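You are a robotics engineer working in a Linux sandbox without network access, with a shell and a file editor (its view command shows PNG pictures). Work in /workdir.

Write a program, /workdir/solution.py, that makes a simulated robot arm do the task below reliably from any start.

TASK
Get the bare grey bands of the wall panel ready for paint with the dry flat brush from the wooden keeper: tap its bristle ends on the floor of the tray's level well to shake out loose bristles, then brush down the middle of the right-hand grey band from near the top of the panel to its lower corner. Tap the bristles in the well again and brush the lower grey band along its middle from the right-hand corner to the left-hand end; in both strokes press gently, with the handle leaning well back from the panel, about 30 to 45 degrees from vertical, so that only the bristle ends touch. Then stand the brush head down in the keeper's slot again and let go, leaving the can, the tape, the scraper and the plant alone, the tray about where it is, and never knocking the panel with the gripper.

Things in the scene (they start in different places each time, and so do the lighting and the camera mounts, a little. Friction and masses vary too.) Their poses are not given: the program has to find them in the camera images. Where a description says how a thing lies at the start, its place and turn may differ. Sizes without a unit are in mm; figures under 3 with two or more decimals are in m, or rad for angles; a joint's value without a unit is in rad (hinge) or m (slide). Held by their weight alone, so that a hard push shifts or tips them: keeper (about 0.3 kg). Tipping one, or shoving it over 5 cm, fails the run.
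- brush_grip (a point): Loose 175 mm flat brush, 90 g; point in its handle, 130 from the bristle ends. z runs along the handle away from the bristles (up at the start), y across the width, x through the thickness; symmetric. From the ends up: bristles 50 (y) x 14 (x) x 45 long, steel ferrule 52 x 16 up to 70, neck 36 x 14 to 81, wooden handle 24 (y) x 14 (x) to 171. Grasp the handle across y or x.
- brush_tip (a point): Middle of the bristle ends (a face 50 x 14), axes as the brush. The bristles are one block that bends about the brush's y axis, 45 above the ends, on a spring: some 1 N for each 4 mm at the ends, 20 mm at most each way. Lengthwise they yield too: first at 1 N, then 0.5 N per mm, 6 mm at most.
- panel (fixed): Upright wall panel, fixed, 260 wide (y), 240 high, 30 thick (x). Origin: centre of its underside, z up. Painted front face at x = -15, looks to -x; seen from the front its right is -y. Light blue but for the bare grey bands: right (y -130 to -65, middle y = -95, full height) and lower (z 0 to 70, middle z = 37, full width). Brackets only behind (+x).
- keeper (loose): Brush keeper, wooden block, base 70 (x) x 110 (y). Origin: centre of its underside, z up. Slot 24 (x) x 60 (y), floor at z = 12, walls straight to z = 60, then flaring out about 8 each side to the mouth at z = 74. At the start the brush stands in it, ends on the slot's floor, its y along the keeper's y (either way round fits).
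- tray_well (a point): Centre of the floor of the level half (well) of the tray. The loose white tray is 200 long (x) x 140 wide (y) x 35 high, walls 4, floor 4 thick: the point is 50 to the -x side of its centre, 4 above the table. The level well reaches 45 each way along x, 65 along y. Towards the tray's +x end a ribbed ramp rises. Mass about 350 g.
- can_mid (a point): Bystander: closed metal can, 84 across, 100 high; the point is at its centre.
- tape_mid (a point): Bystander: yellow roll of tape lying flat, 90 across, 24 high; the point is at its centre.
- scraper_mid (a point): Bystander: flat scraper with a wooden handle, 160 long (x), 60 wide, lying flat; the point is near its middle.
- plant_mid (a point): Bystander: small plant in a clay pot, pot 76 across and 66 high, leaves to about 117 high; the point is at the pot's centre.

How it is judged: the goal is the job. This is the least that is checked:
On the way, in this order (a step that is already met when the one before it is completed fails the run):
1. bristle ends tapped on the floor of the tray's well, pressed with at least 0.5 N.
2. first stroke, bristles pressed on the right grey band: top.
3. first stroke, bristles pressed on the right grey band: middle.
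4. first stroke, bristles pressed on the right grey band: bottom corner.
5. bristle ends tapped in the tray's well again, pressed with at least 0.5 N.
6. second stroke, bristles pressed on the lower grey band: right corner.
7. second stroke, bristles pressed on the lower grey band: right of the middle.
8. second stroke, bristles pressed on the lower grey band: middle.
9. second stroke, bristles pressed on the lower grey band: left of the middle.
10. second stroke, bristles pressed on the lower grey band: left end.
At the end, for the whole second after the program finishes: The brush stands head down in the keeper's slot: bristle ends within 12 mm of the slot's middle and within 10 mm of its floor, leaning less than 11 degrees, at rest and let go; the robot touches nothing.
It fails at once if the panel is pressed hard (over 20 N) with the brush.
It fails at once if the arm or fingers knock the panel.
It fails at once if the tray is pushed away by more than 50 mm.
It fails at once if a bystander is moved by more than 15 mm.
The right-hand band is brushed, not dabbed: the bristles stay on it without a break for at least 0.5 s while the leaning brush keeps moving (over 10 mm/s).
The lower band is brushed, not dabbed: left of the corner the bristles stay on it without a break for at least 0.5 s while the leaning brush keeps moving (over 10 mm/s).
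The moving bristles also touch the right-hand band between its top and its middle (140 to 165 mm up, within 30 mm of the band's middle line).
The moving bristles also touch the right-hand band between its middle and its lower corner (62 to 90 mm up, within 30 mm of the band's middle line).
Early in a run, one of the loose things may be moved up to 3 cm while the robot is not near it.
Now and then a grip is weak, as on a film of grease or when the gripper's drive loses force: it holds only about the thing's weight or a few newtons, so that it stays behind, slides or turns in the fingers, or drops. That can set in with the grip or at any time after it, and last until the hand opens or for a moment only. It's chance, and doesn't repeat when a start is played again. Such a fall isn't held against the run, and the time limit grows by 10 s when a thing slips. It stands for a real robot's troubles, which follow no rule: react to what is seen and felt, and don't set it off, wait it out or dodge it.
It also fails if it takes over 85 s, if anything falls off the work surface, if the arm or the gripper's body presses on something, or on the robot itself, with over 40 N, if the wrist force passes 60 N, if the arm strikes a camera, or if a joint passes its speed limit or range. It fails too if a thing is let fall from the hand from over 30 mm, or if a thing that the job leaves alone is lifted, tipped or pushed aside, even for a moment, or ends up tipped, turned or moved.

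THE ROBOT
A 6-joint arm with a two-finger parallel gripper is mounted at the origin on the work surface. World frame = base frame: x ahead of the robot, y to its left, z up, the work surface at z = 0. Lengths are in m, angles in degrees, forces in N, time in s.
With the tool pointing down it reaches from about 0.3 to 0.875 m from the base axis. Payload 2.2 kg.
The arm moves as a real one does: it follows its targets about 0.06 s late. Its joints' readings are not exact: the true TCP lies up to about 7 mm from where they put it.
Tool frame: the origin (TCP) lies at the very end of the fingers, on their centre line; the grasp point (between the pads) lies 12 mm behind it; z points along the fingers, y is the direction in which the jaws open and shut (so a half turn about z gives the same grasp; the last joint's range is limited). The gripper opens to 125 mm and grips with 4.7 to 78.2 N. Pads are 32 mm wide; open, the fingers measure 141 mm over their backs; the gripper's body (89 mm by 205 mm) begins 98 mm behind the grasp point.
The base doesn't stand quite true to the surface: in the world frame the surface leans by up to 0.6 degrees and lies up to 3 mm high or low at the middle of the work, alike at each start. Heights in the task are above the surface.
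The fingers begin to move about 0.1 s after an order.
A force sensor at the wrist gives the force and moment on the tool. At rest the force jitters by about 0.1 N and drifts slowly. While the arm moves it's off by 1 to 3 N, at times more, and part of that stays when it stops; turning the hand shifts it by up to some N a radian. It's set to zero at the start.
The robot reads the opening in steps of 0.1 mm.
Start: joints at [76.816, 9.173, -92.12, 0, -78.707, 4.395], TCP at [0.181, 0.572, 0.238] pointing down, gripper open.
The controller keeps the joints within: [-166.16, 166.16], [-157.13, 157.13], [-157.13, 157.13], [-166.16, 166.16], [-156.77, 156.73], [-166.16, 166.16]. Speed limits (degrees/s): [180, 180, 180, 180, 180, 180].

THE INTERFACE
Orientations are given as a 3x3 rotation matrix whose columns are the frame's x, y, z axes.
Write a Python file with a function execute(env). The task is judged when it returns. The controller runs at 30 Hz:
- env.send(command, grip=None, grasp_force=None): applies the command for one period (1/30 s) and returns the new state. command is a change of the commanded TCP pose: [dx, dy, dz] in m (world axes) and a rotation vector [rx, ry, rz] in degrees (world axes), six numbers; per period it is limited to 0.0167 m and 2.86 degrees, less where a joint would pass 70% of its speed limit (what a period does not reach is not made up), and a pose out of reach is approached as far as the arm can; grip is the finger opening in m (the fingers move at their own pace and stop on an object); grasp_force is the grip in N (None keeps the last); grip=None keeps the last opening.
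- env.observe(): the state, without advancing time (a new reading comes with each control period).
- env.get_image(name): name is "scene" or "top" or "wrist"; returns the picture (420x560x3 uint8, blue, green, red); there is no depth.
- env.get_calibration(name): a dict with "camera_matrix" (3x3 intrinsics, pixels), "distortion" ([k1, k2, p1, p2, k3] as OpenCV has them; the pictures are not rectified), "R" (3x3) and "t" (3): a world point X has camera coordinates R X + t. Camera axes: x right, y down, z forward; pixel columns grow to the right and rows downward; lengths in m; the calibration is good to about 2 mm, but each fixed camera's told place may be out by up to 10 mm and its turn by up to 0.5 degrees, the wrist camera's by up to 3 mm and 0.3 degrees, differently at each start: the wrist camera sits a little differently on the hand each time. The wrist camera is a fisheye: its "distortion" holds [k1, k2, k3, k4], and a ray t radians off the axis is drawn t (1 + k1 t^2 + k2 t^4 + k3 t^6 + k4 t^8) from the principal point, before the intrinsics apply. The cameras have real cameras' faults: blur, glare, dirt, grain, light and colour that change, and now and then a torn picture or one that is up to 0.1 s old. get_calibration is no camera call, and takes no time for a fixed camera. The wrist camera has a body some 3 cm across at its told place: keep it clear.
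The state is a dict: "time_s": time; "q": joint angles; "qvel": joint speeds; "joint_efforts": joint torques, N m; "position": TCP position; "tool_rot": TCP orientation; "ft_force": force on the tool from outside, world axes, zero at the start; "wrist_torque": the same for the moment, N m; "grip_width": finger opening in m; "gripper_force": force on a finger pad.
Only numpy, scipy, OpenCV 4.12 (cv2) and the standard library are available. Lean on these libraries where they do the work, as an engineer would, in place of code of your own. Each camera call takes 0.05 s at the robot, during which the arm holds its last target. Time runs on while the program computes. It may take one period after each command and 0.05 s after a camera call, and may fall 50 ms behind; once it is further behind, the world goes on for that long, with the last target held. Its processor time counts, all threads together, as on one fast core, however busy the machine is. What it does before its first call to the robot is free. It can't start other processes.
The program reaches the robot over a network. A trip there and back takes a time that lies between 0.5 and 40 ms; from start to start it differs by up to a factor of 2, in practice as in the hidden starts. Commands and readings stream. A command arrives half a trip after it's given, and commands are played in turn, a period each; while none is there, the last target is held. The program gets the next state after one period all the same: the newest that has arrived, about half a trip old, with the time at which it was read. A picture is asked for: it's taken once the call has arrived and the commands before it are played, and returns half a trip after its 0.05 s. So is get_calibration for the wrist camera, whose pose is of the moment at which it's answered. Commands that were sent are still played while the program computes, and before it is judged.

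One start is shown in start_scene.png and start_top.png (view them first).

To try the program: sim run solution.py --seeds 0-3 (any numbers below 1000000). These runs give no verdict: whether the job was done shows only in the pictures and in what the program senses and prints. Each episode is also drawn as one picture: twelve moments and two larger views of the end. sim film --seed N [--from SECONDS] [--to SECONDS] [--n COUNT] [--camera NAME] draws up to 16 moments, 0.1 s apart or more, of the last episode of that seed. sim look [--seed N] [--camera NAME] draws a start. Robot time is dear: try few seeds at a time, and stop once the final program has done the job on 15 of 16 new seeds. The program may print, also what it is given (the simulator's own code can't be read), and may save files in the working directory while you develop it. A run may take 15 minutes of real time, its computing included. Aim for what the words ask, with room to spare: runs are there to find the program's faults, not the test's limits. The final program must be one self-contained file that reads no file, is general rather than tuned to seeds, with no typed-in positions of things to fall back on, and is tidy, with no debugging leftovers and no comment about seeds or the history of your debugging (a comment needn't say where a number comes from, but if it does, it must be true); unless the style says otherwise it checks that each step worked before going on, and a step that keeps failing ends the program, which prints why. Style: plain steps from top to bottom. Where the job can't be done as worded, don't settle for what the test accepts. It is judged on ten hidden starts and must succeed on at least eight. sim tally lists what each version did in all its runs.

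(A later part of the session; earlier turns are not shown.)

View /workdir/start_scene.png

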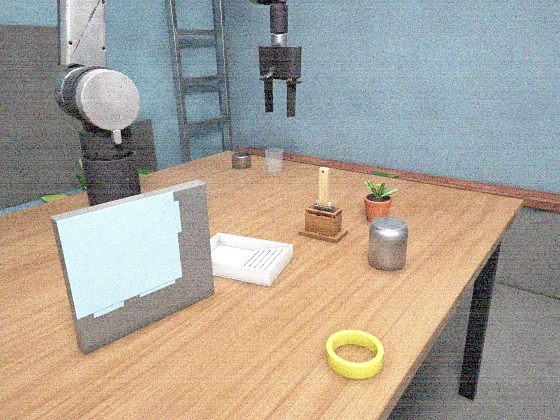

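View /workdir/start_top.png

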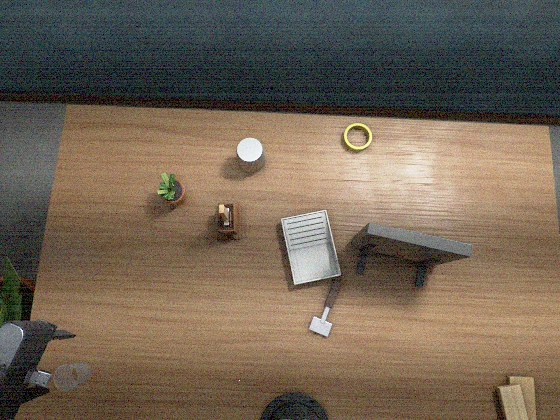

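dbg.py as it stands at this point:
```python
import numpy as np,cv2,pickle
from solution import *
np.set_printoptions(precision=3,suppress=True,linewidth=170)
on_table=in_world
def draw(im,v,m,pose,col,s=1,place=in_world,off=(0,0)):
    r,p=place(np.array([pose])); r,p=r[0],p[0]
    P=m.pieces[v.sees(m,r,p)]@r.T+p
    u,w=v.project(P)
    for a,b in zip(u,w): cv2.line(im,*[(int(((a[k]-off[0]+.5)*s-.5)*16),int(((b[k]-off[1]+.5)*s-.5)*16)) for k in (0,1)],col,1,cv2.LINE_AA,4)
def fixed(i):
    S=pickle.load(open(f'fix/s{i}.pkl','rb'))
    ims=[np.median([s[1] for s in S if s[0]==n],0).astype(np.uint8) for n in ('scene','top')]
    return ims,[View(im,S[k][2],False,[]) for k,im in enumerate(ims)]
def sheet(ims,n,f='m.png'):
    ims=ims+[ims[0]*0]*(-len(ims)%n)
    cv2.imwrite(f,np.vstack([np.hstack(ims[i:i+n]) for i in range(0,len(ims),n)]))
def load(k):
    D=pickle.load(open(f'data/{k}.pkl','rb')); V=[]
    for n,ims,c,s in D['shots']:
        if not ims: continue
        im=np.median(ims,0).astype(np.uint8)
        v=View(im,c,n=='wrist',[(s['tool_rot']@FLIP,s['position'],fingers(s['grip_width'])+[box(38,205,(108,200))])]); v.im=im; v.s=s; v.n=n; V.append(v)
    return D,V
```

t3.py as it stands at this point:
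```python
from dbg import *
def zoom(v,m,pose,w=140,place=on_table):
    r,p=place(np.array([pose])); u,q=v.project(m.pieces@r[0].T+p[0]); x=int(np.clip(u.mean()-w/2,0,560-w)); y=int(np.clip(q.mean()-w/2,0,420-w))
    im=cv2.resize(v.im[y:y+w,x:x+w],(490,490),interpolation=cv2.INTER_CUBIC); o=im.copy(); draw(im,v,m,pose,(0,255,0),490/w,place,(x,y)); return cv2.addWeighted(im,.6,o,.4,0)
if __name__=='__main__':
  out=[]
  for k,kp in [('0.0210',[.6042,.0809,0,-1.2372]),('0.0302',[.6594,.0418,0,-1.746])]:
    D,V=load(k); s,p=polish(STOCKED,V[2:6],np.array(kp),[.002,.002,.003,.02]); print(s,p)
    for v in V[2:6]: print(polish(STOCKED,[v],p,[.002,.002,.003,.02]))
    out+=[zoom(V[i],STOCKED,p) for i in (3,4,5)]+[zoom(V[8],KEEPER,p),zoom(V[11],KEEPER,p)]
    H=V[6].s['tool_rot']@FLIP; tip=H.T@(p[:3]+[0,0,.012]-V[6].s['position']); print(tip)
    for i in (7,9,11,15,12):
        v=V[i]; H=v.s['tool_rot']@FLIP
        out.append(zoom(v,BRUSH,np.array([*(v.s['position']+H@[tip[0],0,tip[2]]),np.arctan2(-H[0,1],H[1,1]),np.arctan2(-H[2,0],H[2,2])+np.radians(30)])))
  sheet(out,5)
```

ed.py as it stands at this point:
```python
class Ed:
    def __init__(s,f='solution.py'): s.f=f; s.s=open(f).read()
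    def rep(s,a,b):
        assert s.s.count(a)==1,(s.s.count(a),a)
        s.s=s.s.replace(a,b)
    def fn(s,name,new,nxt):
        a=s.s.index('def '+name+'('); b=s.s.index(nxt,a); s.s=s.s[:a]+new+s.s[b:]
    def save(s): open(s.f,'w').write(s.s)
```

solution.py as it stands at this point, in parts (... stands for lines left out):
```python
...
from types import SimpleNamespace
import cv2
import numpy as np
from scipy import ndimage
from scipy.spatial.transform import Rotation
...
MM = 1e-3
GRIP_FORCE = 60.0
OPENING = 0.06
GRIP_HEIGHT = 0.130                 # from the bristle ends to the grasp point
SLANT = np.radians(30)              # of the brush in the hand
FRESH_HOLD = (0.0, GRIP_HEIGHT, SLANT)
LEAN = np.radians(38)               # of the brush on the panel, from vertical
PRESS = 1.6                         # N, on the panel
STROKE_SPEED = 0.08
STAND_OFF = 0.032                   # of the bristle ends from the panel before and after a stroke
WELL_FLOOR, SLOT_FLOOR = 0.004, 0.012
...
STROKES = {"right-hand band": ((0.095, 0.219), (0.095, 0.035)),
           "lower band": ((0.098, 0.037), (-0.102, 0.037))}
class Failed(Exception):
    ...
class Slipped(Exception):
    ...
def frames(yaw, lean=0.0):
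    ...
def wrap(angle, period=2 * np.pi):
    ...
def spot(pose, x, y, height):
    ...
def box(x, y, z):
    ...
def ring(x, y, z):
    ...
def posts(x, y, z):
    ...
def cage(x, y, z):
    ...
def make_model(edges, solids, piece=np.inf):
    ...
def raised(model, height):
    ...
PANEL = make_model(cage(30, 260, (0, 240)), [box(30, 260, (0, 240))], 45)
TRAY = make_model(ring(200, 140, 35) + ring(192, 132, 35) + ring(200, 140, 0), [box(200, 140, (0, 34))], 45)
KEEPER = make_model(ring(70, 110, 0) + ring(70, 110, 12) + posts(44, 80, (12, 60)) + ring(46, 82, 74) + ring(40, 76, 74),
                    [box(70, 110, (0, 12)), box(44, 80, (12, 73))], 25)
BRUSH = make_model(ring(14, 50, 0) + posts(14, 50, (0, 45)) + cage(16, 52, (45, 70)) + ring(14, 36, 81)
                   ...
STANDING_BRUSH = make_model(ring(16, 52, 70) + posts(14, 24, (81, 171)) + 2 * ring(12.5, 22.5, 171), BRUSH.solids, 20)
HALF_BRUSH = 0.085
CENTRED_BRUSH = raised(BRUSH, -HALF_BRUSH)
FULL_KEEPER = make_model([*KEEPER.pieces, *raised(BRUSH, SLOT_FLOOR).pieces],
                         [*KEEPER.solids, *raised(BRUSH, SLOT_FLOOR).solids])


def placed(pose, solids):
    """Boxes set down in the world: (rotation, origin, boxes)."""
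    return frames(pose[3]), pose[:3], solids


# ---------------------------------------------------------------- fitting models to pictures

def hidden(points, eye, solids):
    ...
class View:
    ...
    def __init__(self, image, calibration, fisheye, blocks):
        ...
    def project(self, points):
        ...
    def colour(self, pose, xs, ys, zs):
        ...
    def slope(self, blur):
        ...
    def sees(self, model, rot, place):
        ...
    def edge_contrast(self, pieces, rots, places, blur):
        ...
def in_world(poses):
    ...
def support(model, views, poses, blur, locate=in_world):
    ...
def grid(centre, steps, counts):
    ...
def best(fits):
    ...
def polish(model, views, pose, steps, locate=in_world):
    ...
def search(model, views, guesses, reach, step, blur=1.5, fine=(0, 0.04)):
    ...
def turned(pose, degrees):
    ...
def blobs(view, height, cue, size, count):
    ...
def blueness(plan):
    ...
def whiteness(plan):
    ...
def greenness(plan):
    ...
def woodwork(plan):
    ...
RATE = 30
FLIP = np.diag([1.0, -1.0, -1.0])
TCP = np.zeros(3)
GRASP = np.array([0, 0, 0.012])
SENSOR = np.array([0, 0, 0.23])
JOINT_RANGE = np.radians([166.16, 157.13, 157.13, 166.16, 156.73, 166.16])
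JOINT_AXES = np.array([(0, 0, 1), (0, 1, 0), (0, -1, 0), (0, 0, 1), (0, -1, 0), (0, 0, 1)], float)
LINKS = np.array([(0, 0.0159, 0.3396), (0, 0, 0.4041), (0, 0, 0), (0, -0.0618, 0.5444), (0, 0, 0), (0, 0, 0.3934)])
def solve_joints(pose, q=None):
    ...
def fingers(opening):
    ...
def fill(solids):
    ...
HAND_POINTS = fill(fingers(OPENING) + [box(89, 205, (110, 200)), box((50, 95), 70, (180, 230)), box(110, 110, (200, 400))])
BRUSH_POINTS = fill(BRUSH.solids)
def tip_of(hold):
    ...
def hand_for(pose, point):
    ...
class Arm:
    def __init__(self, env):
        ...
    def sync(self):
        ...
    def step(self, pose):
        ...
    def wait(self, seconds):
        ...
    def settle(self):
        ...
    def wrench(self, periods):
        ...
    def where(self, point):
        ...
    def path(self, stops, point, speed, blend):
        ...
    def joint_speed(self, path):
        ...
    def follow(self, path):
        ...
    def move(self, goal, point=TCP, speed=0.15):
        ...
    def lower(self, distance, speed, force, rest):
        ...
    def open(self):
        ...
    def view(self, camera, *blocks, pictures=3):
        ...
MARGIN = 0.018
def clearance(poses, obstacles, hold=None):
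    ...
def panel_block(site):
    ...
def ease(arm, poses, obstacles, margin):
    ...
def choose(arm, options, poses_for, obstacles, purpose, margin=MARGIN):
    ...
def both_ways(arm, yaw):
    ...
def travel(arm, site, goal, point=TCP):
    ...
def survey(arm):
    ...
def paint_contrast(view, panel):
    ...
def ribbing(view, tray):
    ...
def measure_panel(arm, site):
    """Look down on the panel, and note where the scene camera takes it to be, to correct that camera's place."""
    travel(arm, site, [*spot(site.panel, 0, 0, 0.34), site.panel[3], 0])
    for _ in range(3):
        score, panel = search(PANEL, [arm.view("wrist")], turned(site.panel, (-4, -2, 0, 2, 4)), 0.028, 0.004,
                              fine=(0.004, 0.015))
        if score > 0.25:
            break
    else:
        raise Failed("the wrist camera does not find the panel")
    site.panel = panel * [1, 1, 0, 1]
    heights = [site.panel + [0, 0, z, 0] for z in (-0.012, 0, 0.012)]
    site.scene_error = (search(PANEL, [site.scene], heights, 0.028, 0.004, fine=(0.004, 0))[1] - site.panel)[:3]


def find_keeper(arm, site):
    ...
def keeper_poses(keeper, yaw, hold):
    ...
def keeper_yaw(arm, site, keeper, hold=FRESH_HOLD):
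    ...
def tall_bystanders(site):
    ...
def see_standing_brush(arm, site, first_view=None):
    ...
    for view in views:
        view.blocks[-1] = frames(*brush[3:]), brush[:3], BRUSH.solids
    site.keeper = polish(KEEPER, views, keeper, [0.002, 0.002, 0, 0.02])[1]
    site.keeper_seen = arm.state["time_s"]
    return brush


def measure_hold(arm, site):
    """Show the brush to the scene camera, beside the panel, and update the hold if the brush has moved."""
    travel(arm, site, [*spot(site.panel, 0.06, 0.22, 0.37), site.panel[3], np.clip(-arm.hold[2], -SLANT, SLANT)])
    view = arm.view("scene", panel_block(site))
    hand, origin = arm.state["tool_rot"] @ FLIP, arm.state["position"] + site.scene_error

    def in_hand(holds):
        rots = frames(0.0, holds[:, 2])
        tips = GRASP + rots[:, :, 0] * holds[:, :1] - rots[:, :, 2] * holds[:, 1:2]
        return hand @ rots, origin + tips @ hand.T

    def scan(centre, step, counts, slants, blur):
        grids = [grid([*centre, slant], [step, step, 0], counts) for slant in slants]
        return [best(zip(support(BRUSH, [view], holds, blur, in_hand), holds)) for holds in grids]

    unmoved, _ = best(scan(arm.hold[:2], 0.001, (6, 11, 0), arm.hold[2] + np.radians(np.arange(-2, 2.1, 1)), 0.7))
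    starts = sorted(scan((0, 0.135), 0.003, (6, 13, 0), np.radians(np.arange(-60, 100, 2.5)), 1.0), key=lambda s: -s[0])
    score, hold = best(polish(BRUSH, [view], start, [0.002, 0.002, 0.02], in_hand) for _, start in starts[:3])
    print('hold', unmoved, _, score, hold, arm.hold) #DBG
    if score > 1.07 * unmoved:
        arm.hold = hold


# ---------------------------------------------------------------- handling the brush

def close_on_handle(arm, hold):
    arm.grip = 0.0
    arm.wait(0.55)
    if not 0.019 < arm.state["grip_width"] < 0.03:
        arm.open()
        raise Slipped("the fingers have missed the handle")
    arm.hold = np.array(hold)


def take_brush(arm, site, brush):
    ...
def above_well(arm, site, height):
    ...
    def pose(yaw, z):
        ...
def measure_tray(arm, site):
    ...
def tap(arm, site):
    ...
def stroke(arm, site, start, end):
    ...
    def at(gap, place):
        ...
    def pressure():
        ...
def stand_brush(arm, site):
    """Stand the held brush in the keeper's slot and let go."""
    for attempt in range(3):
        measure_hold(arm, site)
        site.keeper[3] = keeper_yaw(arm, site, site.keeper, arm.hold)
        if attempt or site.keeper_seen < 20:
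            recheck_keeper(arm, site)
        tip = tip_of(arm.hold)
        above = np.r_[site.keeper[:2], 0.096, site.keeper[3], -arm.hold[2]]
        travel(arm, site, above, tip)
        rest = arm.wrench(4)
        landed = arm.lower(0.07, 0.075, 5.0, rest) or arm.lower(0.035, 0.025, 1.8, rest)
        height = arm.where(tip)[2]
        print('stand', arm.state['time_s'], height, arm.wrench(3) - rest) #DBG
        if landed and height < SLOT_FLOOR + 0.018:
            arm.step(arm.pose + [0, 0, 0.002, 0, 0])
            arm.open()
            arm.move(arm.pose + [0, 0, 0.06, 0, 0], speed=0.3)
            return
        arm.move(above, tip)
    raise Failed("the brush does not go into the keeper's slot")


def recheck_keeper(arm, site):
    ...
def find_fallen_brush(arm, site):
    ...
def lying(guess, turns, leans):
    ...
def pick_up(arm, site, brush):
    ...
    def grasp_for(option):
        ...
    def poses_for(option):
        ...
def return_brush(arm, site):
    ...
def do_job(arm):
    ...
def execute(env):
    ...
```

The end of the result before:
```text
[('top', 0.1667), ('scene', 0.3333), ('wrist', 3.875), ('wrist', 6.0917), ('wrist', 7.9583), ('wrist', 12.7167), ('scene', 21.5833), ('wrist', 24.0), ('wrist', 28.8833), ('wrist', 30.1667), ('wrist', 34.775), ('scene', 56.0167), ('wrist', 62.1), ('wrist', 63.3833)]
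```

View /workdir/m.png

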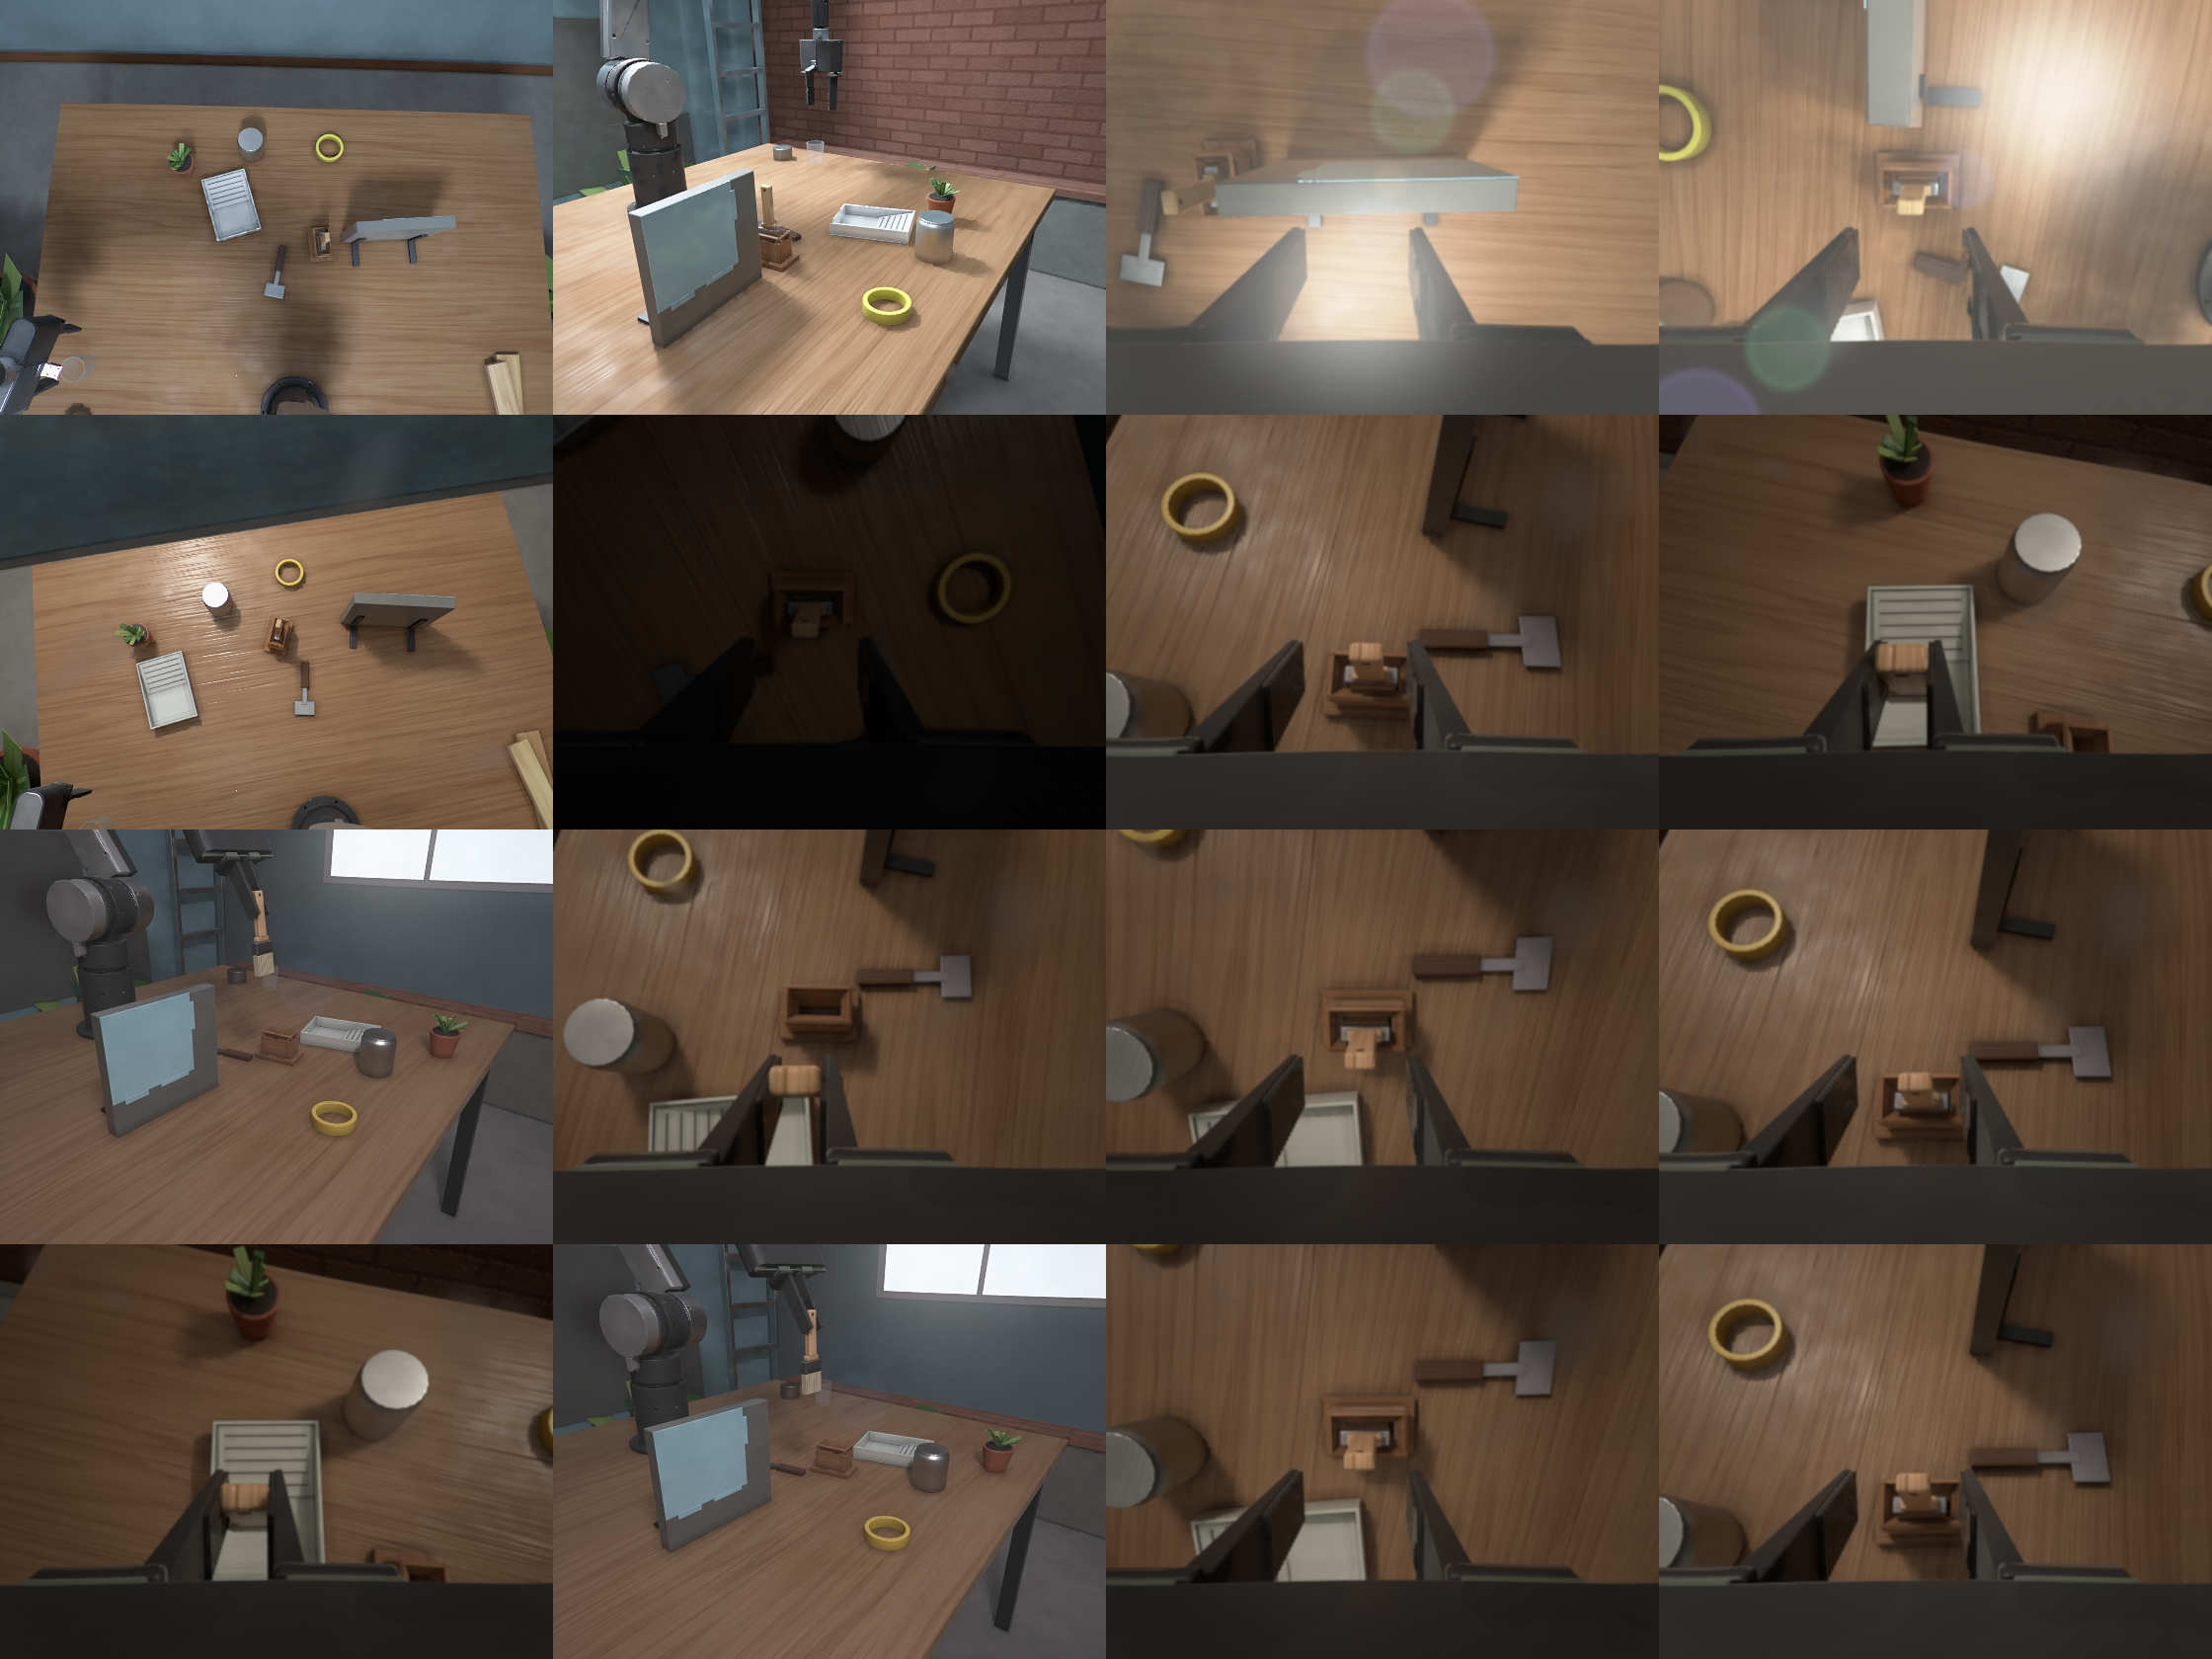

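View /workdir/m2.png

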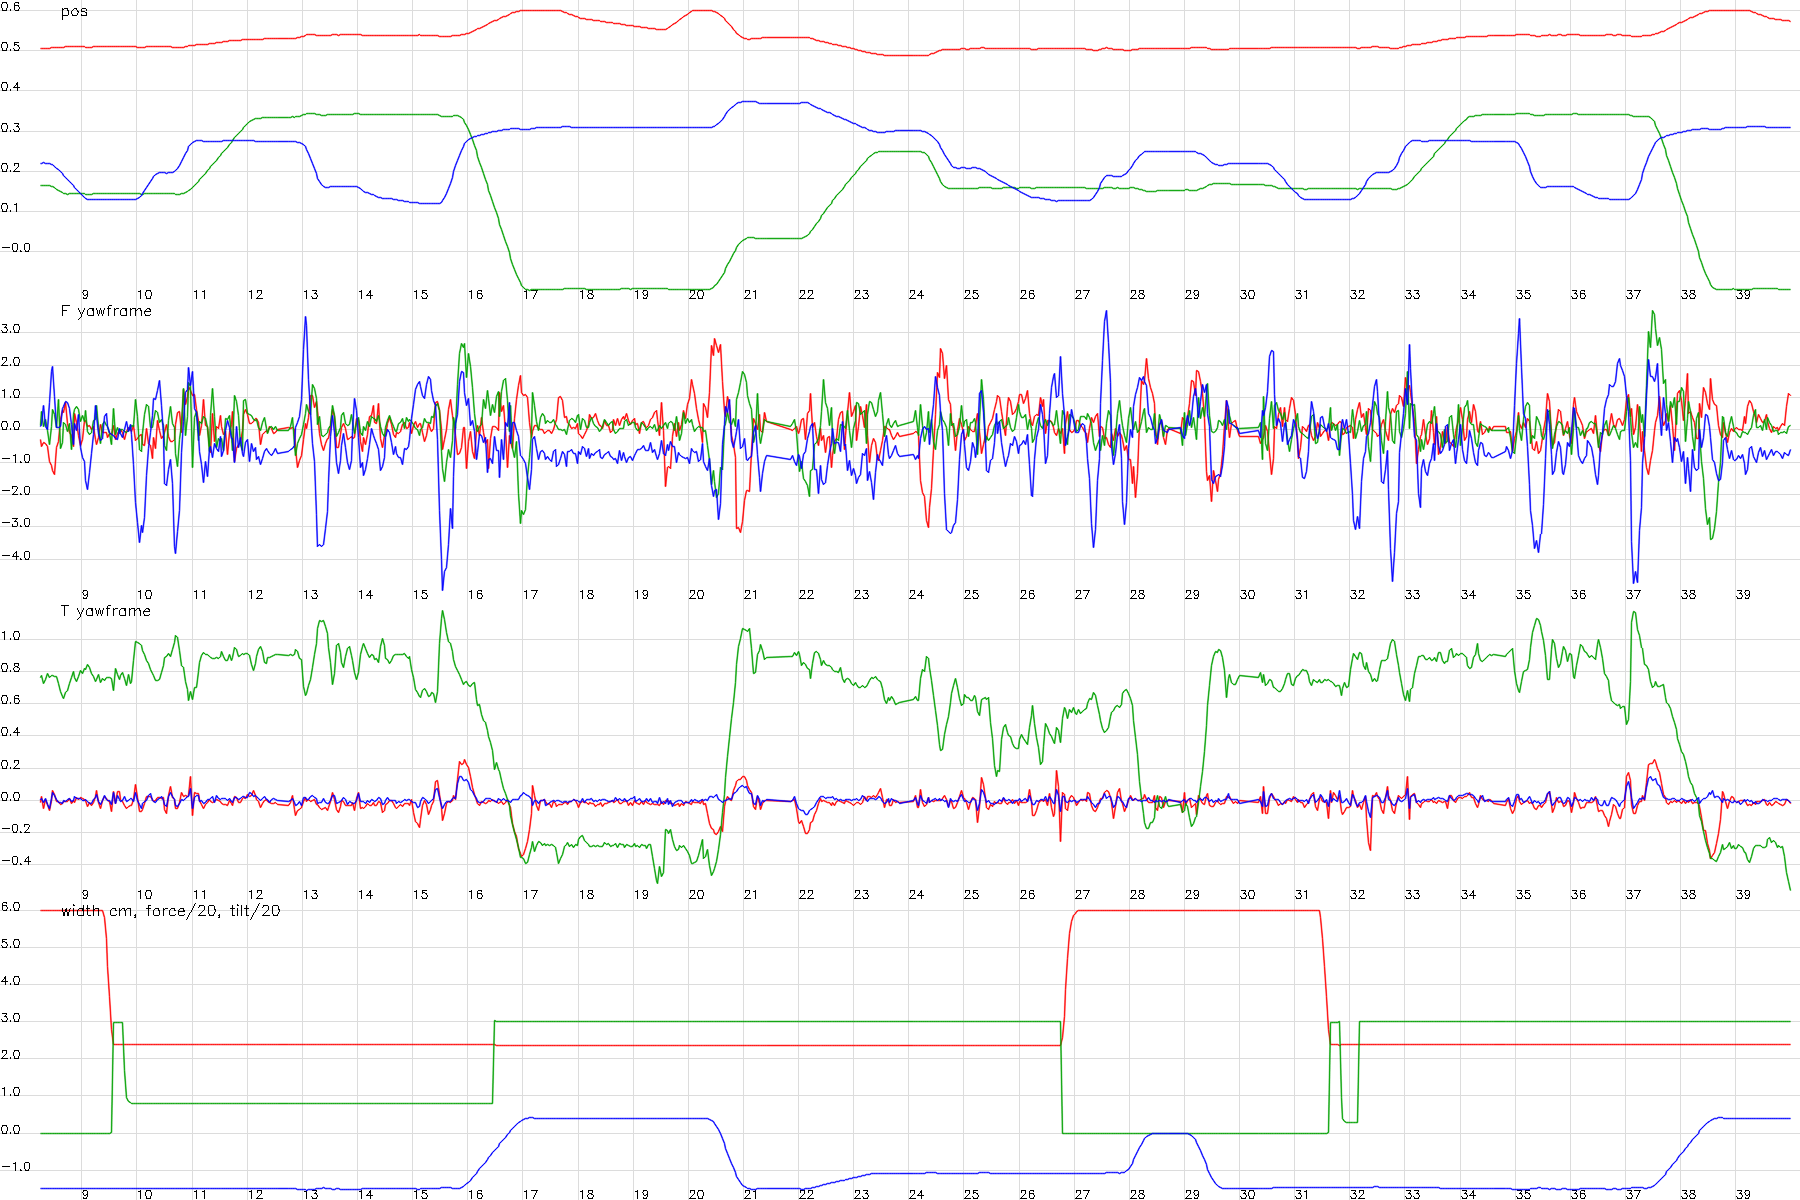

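```bash
cd /workdir; cat > t8.py <<'E'
from dbg import *
from t3 import zoom
import glob,os
F=make_model(cage(30,(12,21),(0,75))+cage(30,(-21,-12),(0,75)),[box(30,(12,21),(0,110)),box(30,(-21,-12),(0,110))],20)
out=[]
for f in sorted(glob.glob('data/0*.pkl')):
    k=f[5:-4]; D,V=load(k); L=D['log']
    w=[(round(s['time_s'],1),round(s['gripper_force'])) for s in L if .02<s['grip_width']<.0245 and 0<s['gripper_force']<55]
    print(k,len(w),w[:1],w[-1:])
    S=[v for v in V[2:] if v.n=='scene' and v.s['grip_width']<.03 and v.s['position'][2]>.35]
    if S:
        v=S[-1]; v.blocks=[]; H=v.s['tool_rot']@FLIP; p=np.r_[v.s['position'],np.arctan2(-H[0,1],H[1,1]),np.arctan2(-H[2,0],H[2,2])]
        g=grid(p,[.002,0,.002,0,0],[12,0,10,0,0]); sc=support(F,[v],g,1.); s,q=polish(F,[v],g[sc.argmax()],[.001,0,.001,0,0]); print('   ',s,(q-p)*1000)
        out.append(zoom(v,F,q,100))
sheet(out[:15],5)
E
python3 t8.py
```

View /workdir/m.png

```text
0.0104 0 [] []
    0.5474694992397408 [1.875 0.    8.125 0.    0.   ]
0.0210 0 [] []
0.0302 0 [] []
0.0328 0 [] []
    0.5378019730558533 [-3.75  0.    1.    0.    0.  ]
0.0362 0 [] []
    0.577071052903999 [-4.  0.  5.  0.  0.]
0.0374 0 [] []
    0.4395000364957566 [-14.625   0.      1.      0.      0.   ]
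0.0423 0 [] []
    0.5463209653337142 [-4.375  0.     4.5    0.     0.   ]
0.0481 206 [(9.8, 34)] [(32.1, 6)]
    0.4277807299525907 [-2.75  0.   -2.    0.    0.  ]
0.0581 0 [] []
0.0593 0 [] []
    0.5866808538567863 [-2.625  0.    -0.25   0.     0.   ]
0.0643 0 [] []
    0.4530389573071186 [ 1.125  0.    17.875  0.     0.   ]
0.0653 0 [] []
    0.5480138977056456 [3.    0.    0.625 0.    0.   ]
0.0717 0 [] []
    0.5611440075846003 [-4.75  0.    3.5   0.    0.  ]
0.0766 181 [(10.6, 45)] [(16.7, 18)]
    0.4333599413605592 [-1.    0.   -1.75  0.    0.  ]
0.0854 0 [] []
    0.5513862034182847 [-9.5  0.  11.   0.   0. ]
0.0915 0 [] []
    0.45343410385637684 [1.   0.   1.75 0.   0.  ]
0.0963 0 [] []
0.1092 0 [] []
    0.5561744426666763 [-3.5    0.     6.125  0.     0.   ]
0.1119 710 [(9.4, 5)] [(34.4, 5)]
    0.5356777117367927 [-3.875  0.     5.875  0.     0.   ]
0.1503 0 [] []
    0.455561493549135 [-7.875  0.    12.125  0.     0.   ]
```

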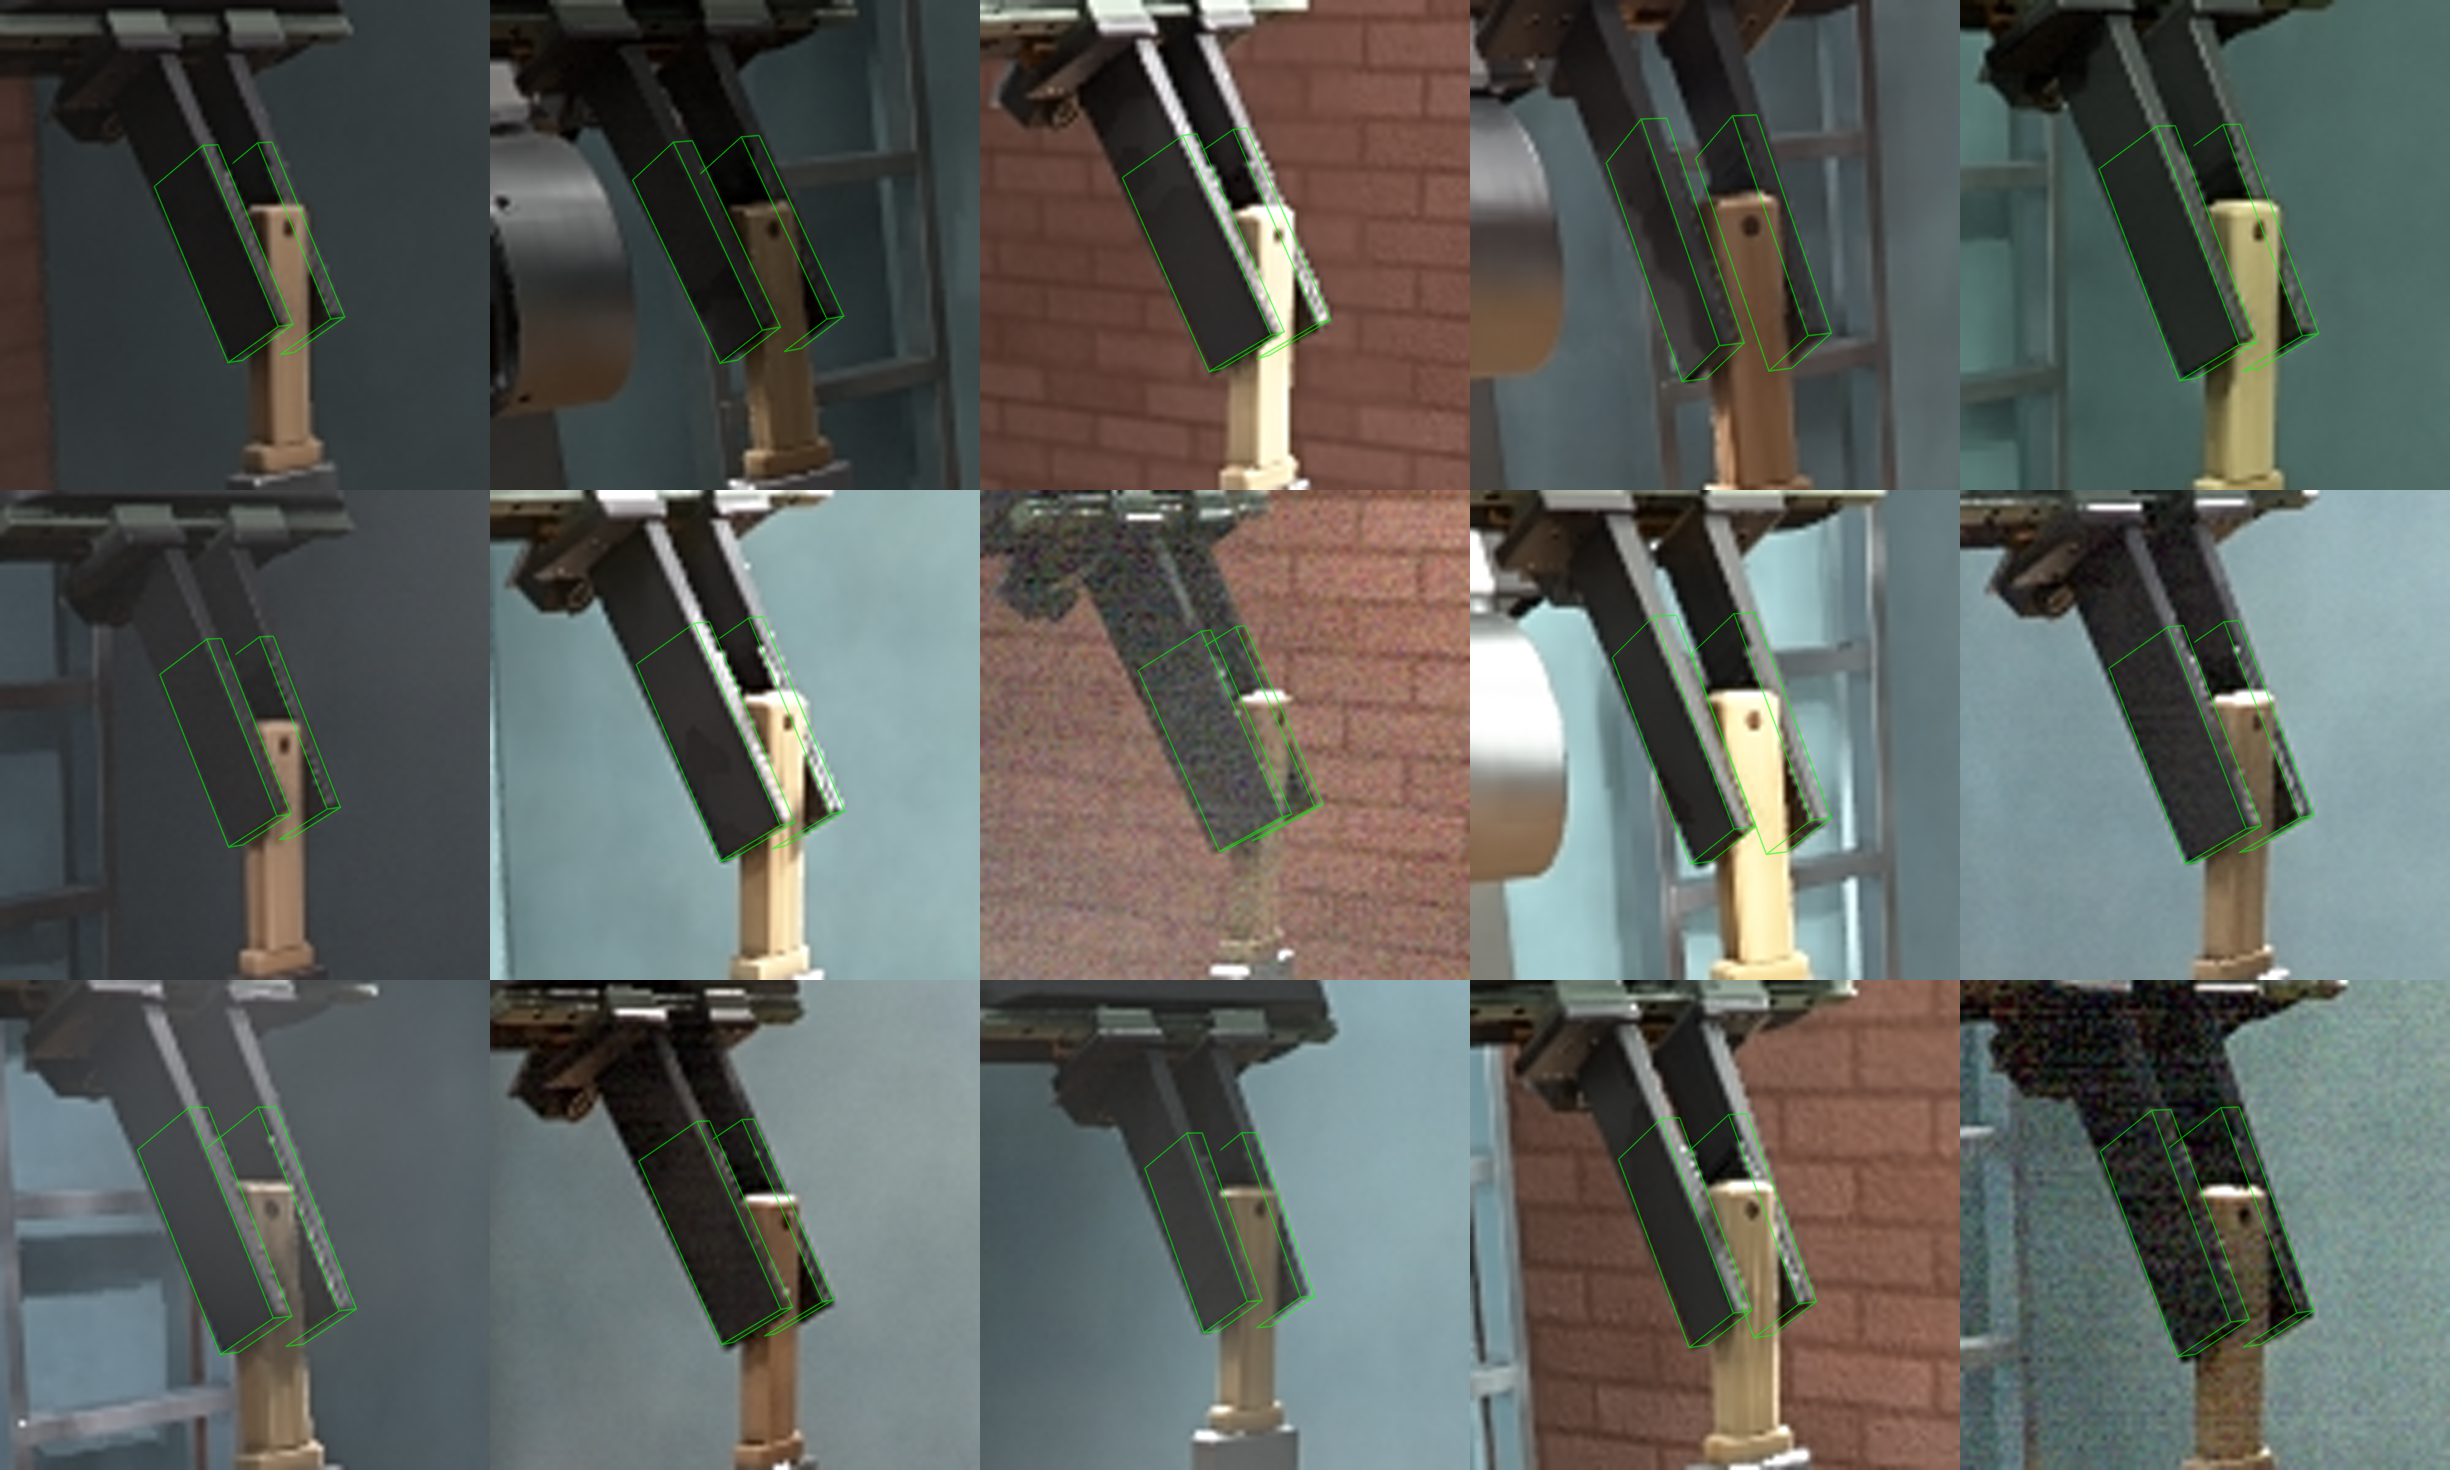

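```bash
cd /workdir; python3 - <<'E'
from ed import Ed
e=Ed()
e.rep('''    heights = [site.panel + [0, 0, z, 0] for z in (-0.012, 0, 0.012)]
    site.scene_error = (search(PANEL, [site.scene], heights, 0.028, 0.004, fine=(0.004, 0))[1] - site.panel)[:3]
''','')
e.rep('''"""Look down on the panel, and note where the scene camera takes it to be, to correct that camera's place."""''','''"""Look down on the panel with the wrist camera."""''')
e.rep('''

def placed(''','''# The fingers, closed on the handle.
FINGERS = make_model([edge for y in ((12, 20), (-20, -12)) for edge in ring(30, y, 0) + posts(30, y, (0, 80))],
                     [box(30, (12, 20), (0, 110)), box(30, (-20, -12), (0, 110))], 20)


def placed(''')
e.fn('measure_hold','''def measure_hold(arm, site):
    """Show the brush to the scene camera, beside the panel, and update the hold if the brush has moved."""
    travel(arm, site, [*spot(site.panel, 0.06, 0.22, 0.36), site.panel[3], np.clip(-arm.hold[2], -SLANT, SLANT)])
    view = arm.view("scene")
    # The fingers show where the hand is in the picture, whatever the error of the camera's calibration.
    blocks, view.blocks = view.blocks, []
    poses = grid(arm.pose, [0.002, 0, 0.002, 0, 0], 14)
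    _, hand = polish(FINGERS, [view], poses[support(FINGERS, [view], poses, 1.0).argmax()], [0.001, 0, 0.001, 0, 0])
    turn, origin = frames(*hand[3:]), hand[:3]
    view.blocks = [(turn, origin, blocks[0][2])]

    def in_hand(holds):
        rots = frames(0.0, holds[:, 2])
        tips = GRASP + rots[:, :, 0] * holds[:, :1] - rots[:, :, 2] * holds[:, 1:2]
        return turn @ rots, origin + tips @ turn.T

    def scan(centre, step, counts, slants, blur):
        grids = [grid([*centre, slant], [step, step, 0], counts) for slant in slants]
        return [best(zip(support(BRUSH, [view], holds, blur, in_hand), holds)) for holds in grids]

    unmoved, _ = best(scan(arm.hold[:2], 0.001, (4, 8, 0), arm.hold[2] + np.radians(np.arange(-1.5, 1.6, 0.75)), 0.7))
    starts = sorted(scan((0, 0.135), 0.003, (6, 13, 0), np.radians(np.arange(-60, 100, 2.5)), 1.0), key=lambda s: -s[0])
    score, hold = best(polish(BRUSH, [view], start, [0.002, 0.002, 0.02], in_hand) for _, start in starts[:3])
    print('hold', unmoved, _, score, hold, arm.hold, tip_of(hold) - tip_of(arm.hold)) #DBG
    if score > 1.06 * unmoved:
        arm.hold = hold


''','# ---------------------------------------------------------------- handling')
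e.save()
E
cat > t9.py <<'E'
from dbg import *
import glob,solution
solution.travel=lambda *a,**k:None
for f in sorted(glob.glob('data/0*.pkl')):
    k=f[5:-4]; D,V=load(k)
    for v in [v for v in V[2:] if v.n=='scene' and v.s['grip_width']<.03 and v.s['position'][2]>.35]:
        H=v.s['tool_rot']@FLIP; p=np.r_[v.s['position'],np.arctan2(-H[0,1],H[1,1]),np.arctan2(-H[2,0],H[2,2])]
        arm=SimpleNamespace(pose=p,hold=np.array(FRESH_HOLD),view=lambda n:v); print(k,end=' '); measure_hold(arm,SimpleNamespace(panel=np.zeros(4)))
E
python3 t9.py
cat > t10.py <<'E'
from dbg import *
import glob
for f in sorted(glob.glob('data/0*.pkl')):
    k=f[5:-4]; D,V=load(k)
    if V[1].n!='scene': continue
    site=survey(SimpleNamespace(pose=0,view=lambda n:V[0] if n=='top' else V[1])); v=V[3]; v.blocks.append(panel_block(site)); r=[]
    for g in site.keeper_guesses:
        ts=support(FULL_KEEPER,[V[0]],g[None],.7)[0]
        if np.linalg.norm(g[:2]-v.s['position'][:2])>.25: r.append('%.2f -'%ts); continue
        s,p=search(FULL_KEEPER,[v],turned(g,range(0,180,12)),.05,.005,2.); a=v.sees(FULL_KEEPER,frames(p[3]),p[:3]).sum(); b=(~hidden(FULL_KEEPER.pieces.mean(1),(v.eye-p[:3])@frames(p[3]),FULL_KEEPER.solids)).sum()
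        r.append('%.2f %.2f v%.1f d%.2f'%(ts,s,a/b,np.linalg.norm(p[:2]-v.s['position'][:2])))
    print(k,' | '.join(r))
E
python3 t10.py
```

```text
0.0104 hold 0.19849534404391886 [-0.004  0.132  0.511] 0.5396061161142223 [0.007 0.109 1.241] [0.    0.13  0.524] [-0.036  0.     0.07 ]
0.0104 hold 0.6012955526595681 [0.001 0.131 0.497] 0.6057956916286381 [0.001 0.132 0.489] [0.    0.13  0.524] [ 0.004  0.    -0.004]
0.0328 hold 0.5694547108448175 [0.    0.132 0.497] 0.5757667851768081 [0.001 0.132 0.502] [0.    0.13  0.524] [ 0.002  0.    -0.003]
0.0362 hold 0.617954481950027 [0.001 0.132 0.524] 0.6035145185805875 [0.001 0.132 0.514] [0.    0.13  0.524] [ 0.     0.    -0.003]
0.0374 hold 0.5569797564821999 [0.003 0.135 0.524] 0.563931499552305 [0.003 0.135 0.52 ] [0.    0.13  0.524] [ 0.     0.    -0.006]
0.0374 hold 0.5527001222051099 [0.002 0.134 0.524] 0.5594492456261734 [0.002 0.134 0.522] [0.    0.13  0.524] [-0.     0.    -0.005]
0.0423 hold 0.5275882001758759 [0.001 0.133 0.511] 0.5334211093793418 [0.001 0.133 0.512] [0.    0.13  0.524] [ 0.001  0.    -0.004]
0.0481 hold 0.3819608361015735 [0.004 0.13  0.497] 0.5233049261157511 [0.003 0.131 0.379] [0.    0.13  0.524] [ 0.019  0.    -0.01 ]
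0.0481 hold 0.4817413813492636 [0.    0.138 0.497] 0.5158107200800223 [-0.002  0.141  0.489] [0.    0.13  0.524] [-0.002  0.    -0.011]
0.0593 hold 0.5516325647802919 [0.001 0.134 0.524] 0.5576715550821995 [0.002 0.134 0.53 ] [0.    0.13  0.524] [-0.001  0.    -0.004]
0.0643 hold 0.39329451912991853 [0.001 0.132 0.497] 0.37922389835181725 [0.001 0.132 0.497] [0.    0.13  0.524] [ 0.003  0.    -0.004]
0.0653 hold 0.5813921756191166 [0.    0.132 0.497] 0.5881180357112334 [-0.001  0.132  0.476] [0.    0.13  0.524] [ 0.004  0.    -0.004]
0.0717 hold 0.48079371625809714 [-0.001  0.133  0.497] 0.48631752432699316 [0.    0.134 0.512] [0.    0.13  0.524] [-0.     0.    -0.004]
0.0766 hold 0.44250669785325963 [-0.001  0.132  0.497] 0.5102224856504934 [-0.006  0.132  0.43 ] [0.    0.13  0.524] [ 0.005  0.    -0.005]
0.0854 hold 0.22711042018894134 [-0.004  0.122  0.55 ] 0.5717518199327608 [0.007 0.11  1.208] [0.    0.13  0.524] [-0.036  0.     0.067]
0.0854 hold 0.49696743952647604 [-0.001  0.134  0.497] 0.5032752323269685 [-0.001  0.134  0.5  ] [0.    0.13  0.524] [ 0.001  0.    -0.004]
0.0915 hold 0.4429102004035261 [-0.002  0.129  0.497] 0.4429962289611526 [-0.002  0.129  0.496] [0.    0.13  0.524] [0.002 0.    0.   ]
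0.1092 hold 0.5493848127879979 [0.    0.13  0.511] 0.5496362993707112 [0.    0.13  0.511] [0.    0.13  0.524] [ 0.001  0.    -0.001]
0.1119 hold 0.4303771902167152 [-0.002  0.136  0.497] 0.533131966259164 [-0.005  0.133  0.349] [0.    0.13  0.524] [ 0.015  0.    -0.01 ]
0.1119 hold 0.40485593337013864 [0.    0.128 0.497] 0.5336005620993386 [-0.002  0.128  0.371] [0.    0.13  0.524] [ 0.017  0.    -0.006]
0.1119 hold 0.5464093287259764 [-0.003  0.133  0.537] 0.5492533607152266 [-0.003  0.135  0.54 ] [0.    0.13  0.524] [-0.007  0.    -0.001]
0.1503 hold 0.4869640274656193 [-0.002  0.131  0.497] 0.49039301281822917 [-0.002  0.131  0.494] [0.    0.13  0.524] [ 0.002  0.    -0.002]
0.0104 0.46 0.39 v1.0 d0.01 | 0.35 - | 0.27 0.24 v0.9 d0.25 | 0.26 0.38 v1.0 d0.01 | 0.26 - | 0.25 0.25 v0.5 d0.24 | 0.25 -
0.0328 0.54 0.55 v1.0 d0.01 | 0.37 0.55 v1.0 d0.01 | 0.25 - | 0.25 0.34 v0.8 d0.11 | 0.22 - | 0.18 - | 0.14 -
0.0362 0.42 0.57 v1.0 d0.01 | 0.36 0.38 v0.3 d0.20 | 0.35 - | 0.33 - | 0.29 0.22 v1.0 d0.21 | 0.26 0.28 v1.0 d0.14 | 0.25 -
0.0374 0.37 0.42 v1.0 d0.01 | 0.27 0.42 v1.0 d0.01 | 0.25 - | 0.22 - | 0.21 - | 0.19 0.39 v0.0 d0.24 | 0.16 -
0.0423 0.44 0.43 v1.0 d0.01 | 0.32 - | 0.31 - | 0.30 - | 0.25 - | 0.24 0.22 v0.3 d0.17 | 0.22 -
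0.0481 0.47 0.46 v1.0 d0.01 | 0.30 0.23 v1.0 d0.12 | 0.28 - | 0.28 0.20 v0.7 d0.20 | 0.27 - | 0.22 - | 0.20 -
0.0581 0.44 0.32 v1.0 d0.01 | 0.34 - | 0.29 0.32 v1.0 d0.01 | 0.27 - | 0.26 0.34 v0.2 d0.20 | 0.24 - | 0.20 0.32 v1.0 d0.01
0.0593 0.51 0.45 v1.0 d0.01 | 0.34 - | 0.32 - | 0.28 0.45 v1.0 d0.01 | 0.27 - | 0.26 - | 0.24 -
0.0643 0.40 0.45 v1.0 d0.01 | 0.28 0.21 v0.2 d0.19 | 0.24 0.16 v1.0 d0.26 | 0.18 - | 0.18 0.45 v1.0 d0.01 | 0.16 0.11 v0.1 d0.23 | 0.15 -
0.0653 0.50 0.41 v1.0 d0.01 | 0.33 - | 0.32 - | 0.27 0.00 v0.0 d0.28 | 0.26 0.41 v1.0 d0.01 | 0.26 0.35 v0.1 d0.21 | 0.26 0.13 v0.9 d0.26
0.0717 0.30 0.43 v1.0 d0.02 | 0.28 0.21 v1.0 d0.18 | 0.25 0.19 v1.0 d0.20 | 0.23 0.21 v1.0 d0.17 | 0.19 0.17 v1.0 d0.10 | 0.19 - | 0.18 -
0.0766 0.58 0.43 v1.0 d0.01 | 0.42 0.44 v1.0 d0.01 | 0.37 - | 0.31 - | 0.31 - | 0.30 0.43 v1.0 d0.01 | 0.26 -
0.0854 0.43 0.34 v1.0 d0.01 | 0.33 - | 0.28 - | 0.26 0.21 v1.0 d0.13 | 0.24 - | 0.21 - | 0.20 0.14 v1.0 d0.02
0.0915 0.44 0.53 v1.0 d0.01 | 0.29 - | 0.26 - | 0.24 0.53 v1.0 d0.01 | 0.21 - | 0.19 0.22 v1.0 d0.21 | 0.12 -
0.0963 0.48 0.42 v1.0 d0.01 | 0.30 0.00 v0.0 d0.29 | 0.26 0.54 v0.1 d0.28 | 0.26 0.42 v1.0 d0.01 | 0.22 0.26 v0.1 d0.23 | 0.20 0.00 v0.0 d0.28 | 0.20 -
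0.1092 0.52 0.45 v1.0 d0.02 | 0.35 0.15 v1.0 d0.18 | 0.34 0.31 v1.0 d0.23 | 0.34 - | 0.31 - | 0.27 - | 0.19 0.20 v0.4 d0.11
0.1119 0.44 0.49 v1.0 d0.01 | 0.28 - | 0.27 0.49 v1.0 d0.01 | 0.25 0.21 v1.0 d0.15 | 0.24 - | 0.24 - | 0.10 0.17 v1.0 d0.13
0.1503 0.53 0.54 v1.0 d0.01 | 0.30 0.54 v0.1 d0.24 | 0.30 0.27 v1.0 d0.19 | 0.28 - | 0.26 0.48 v0.2 d0.17 | 0.25 0.27 v0.8 d0.17 | 0.19 0.26 v1.0 d0.19
```

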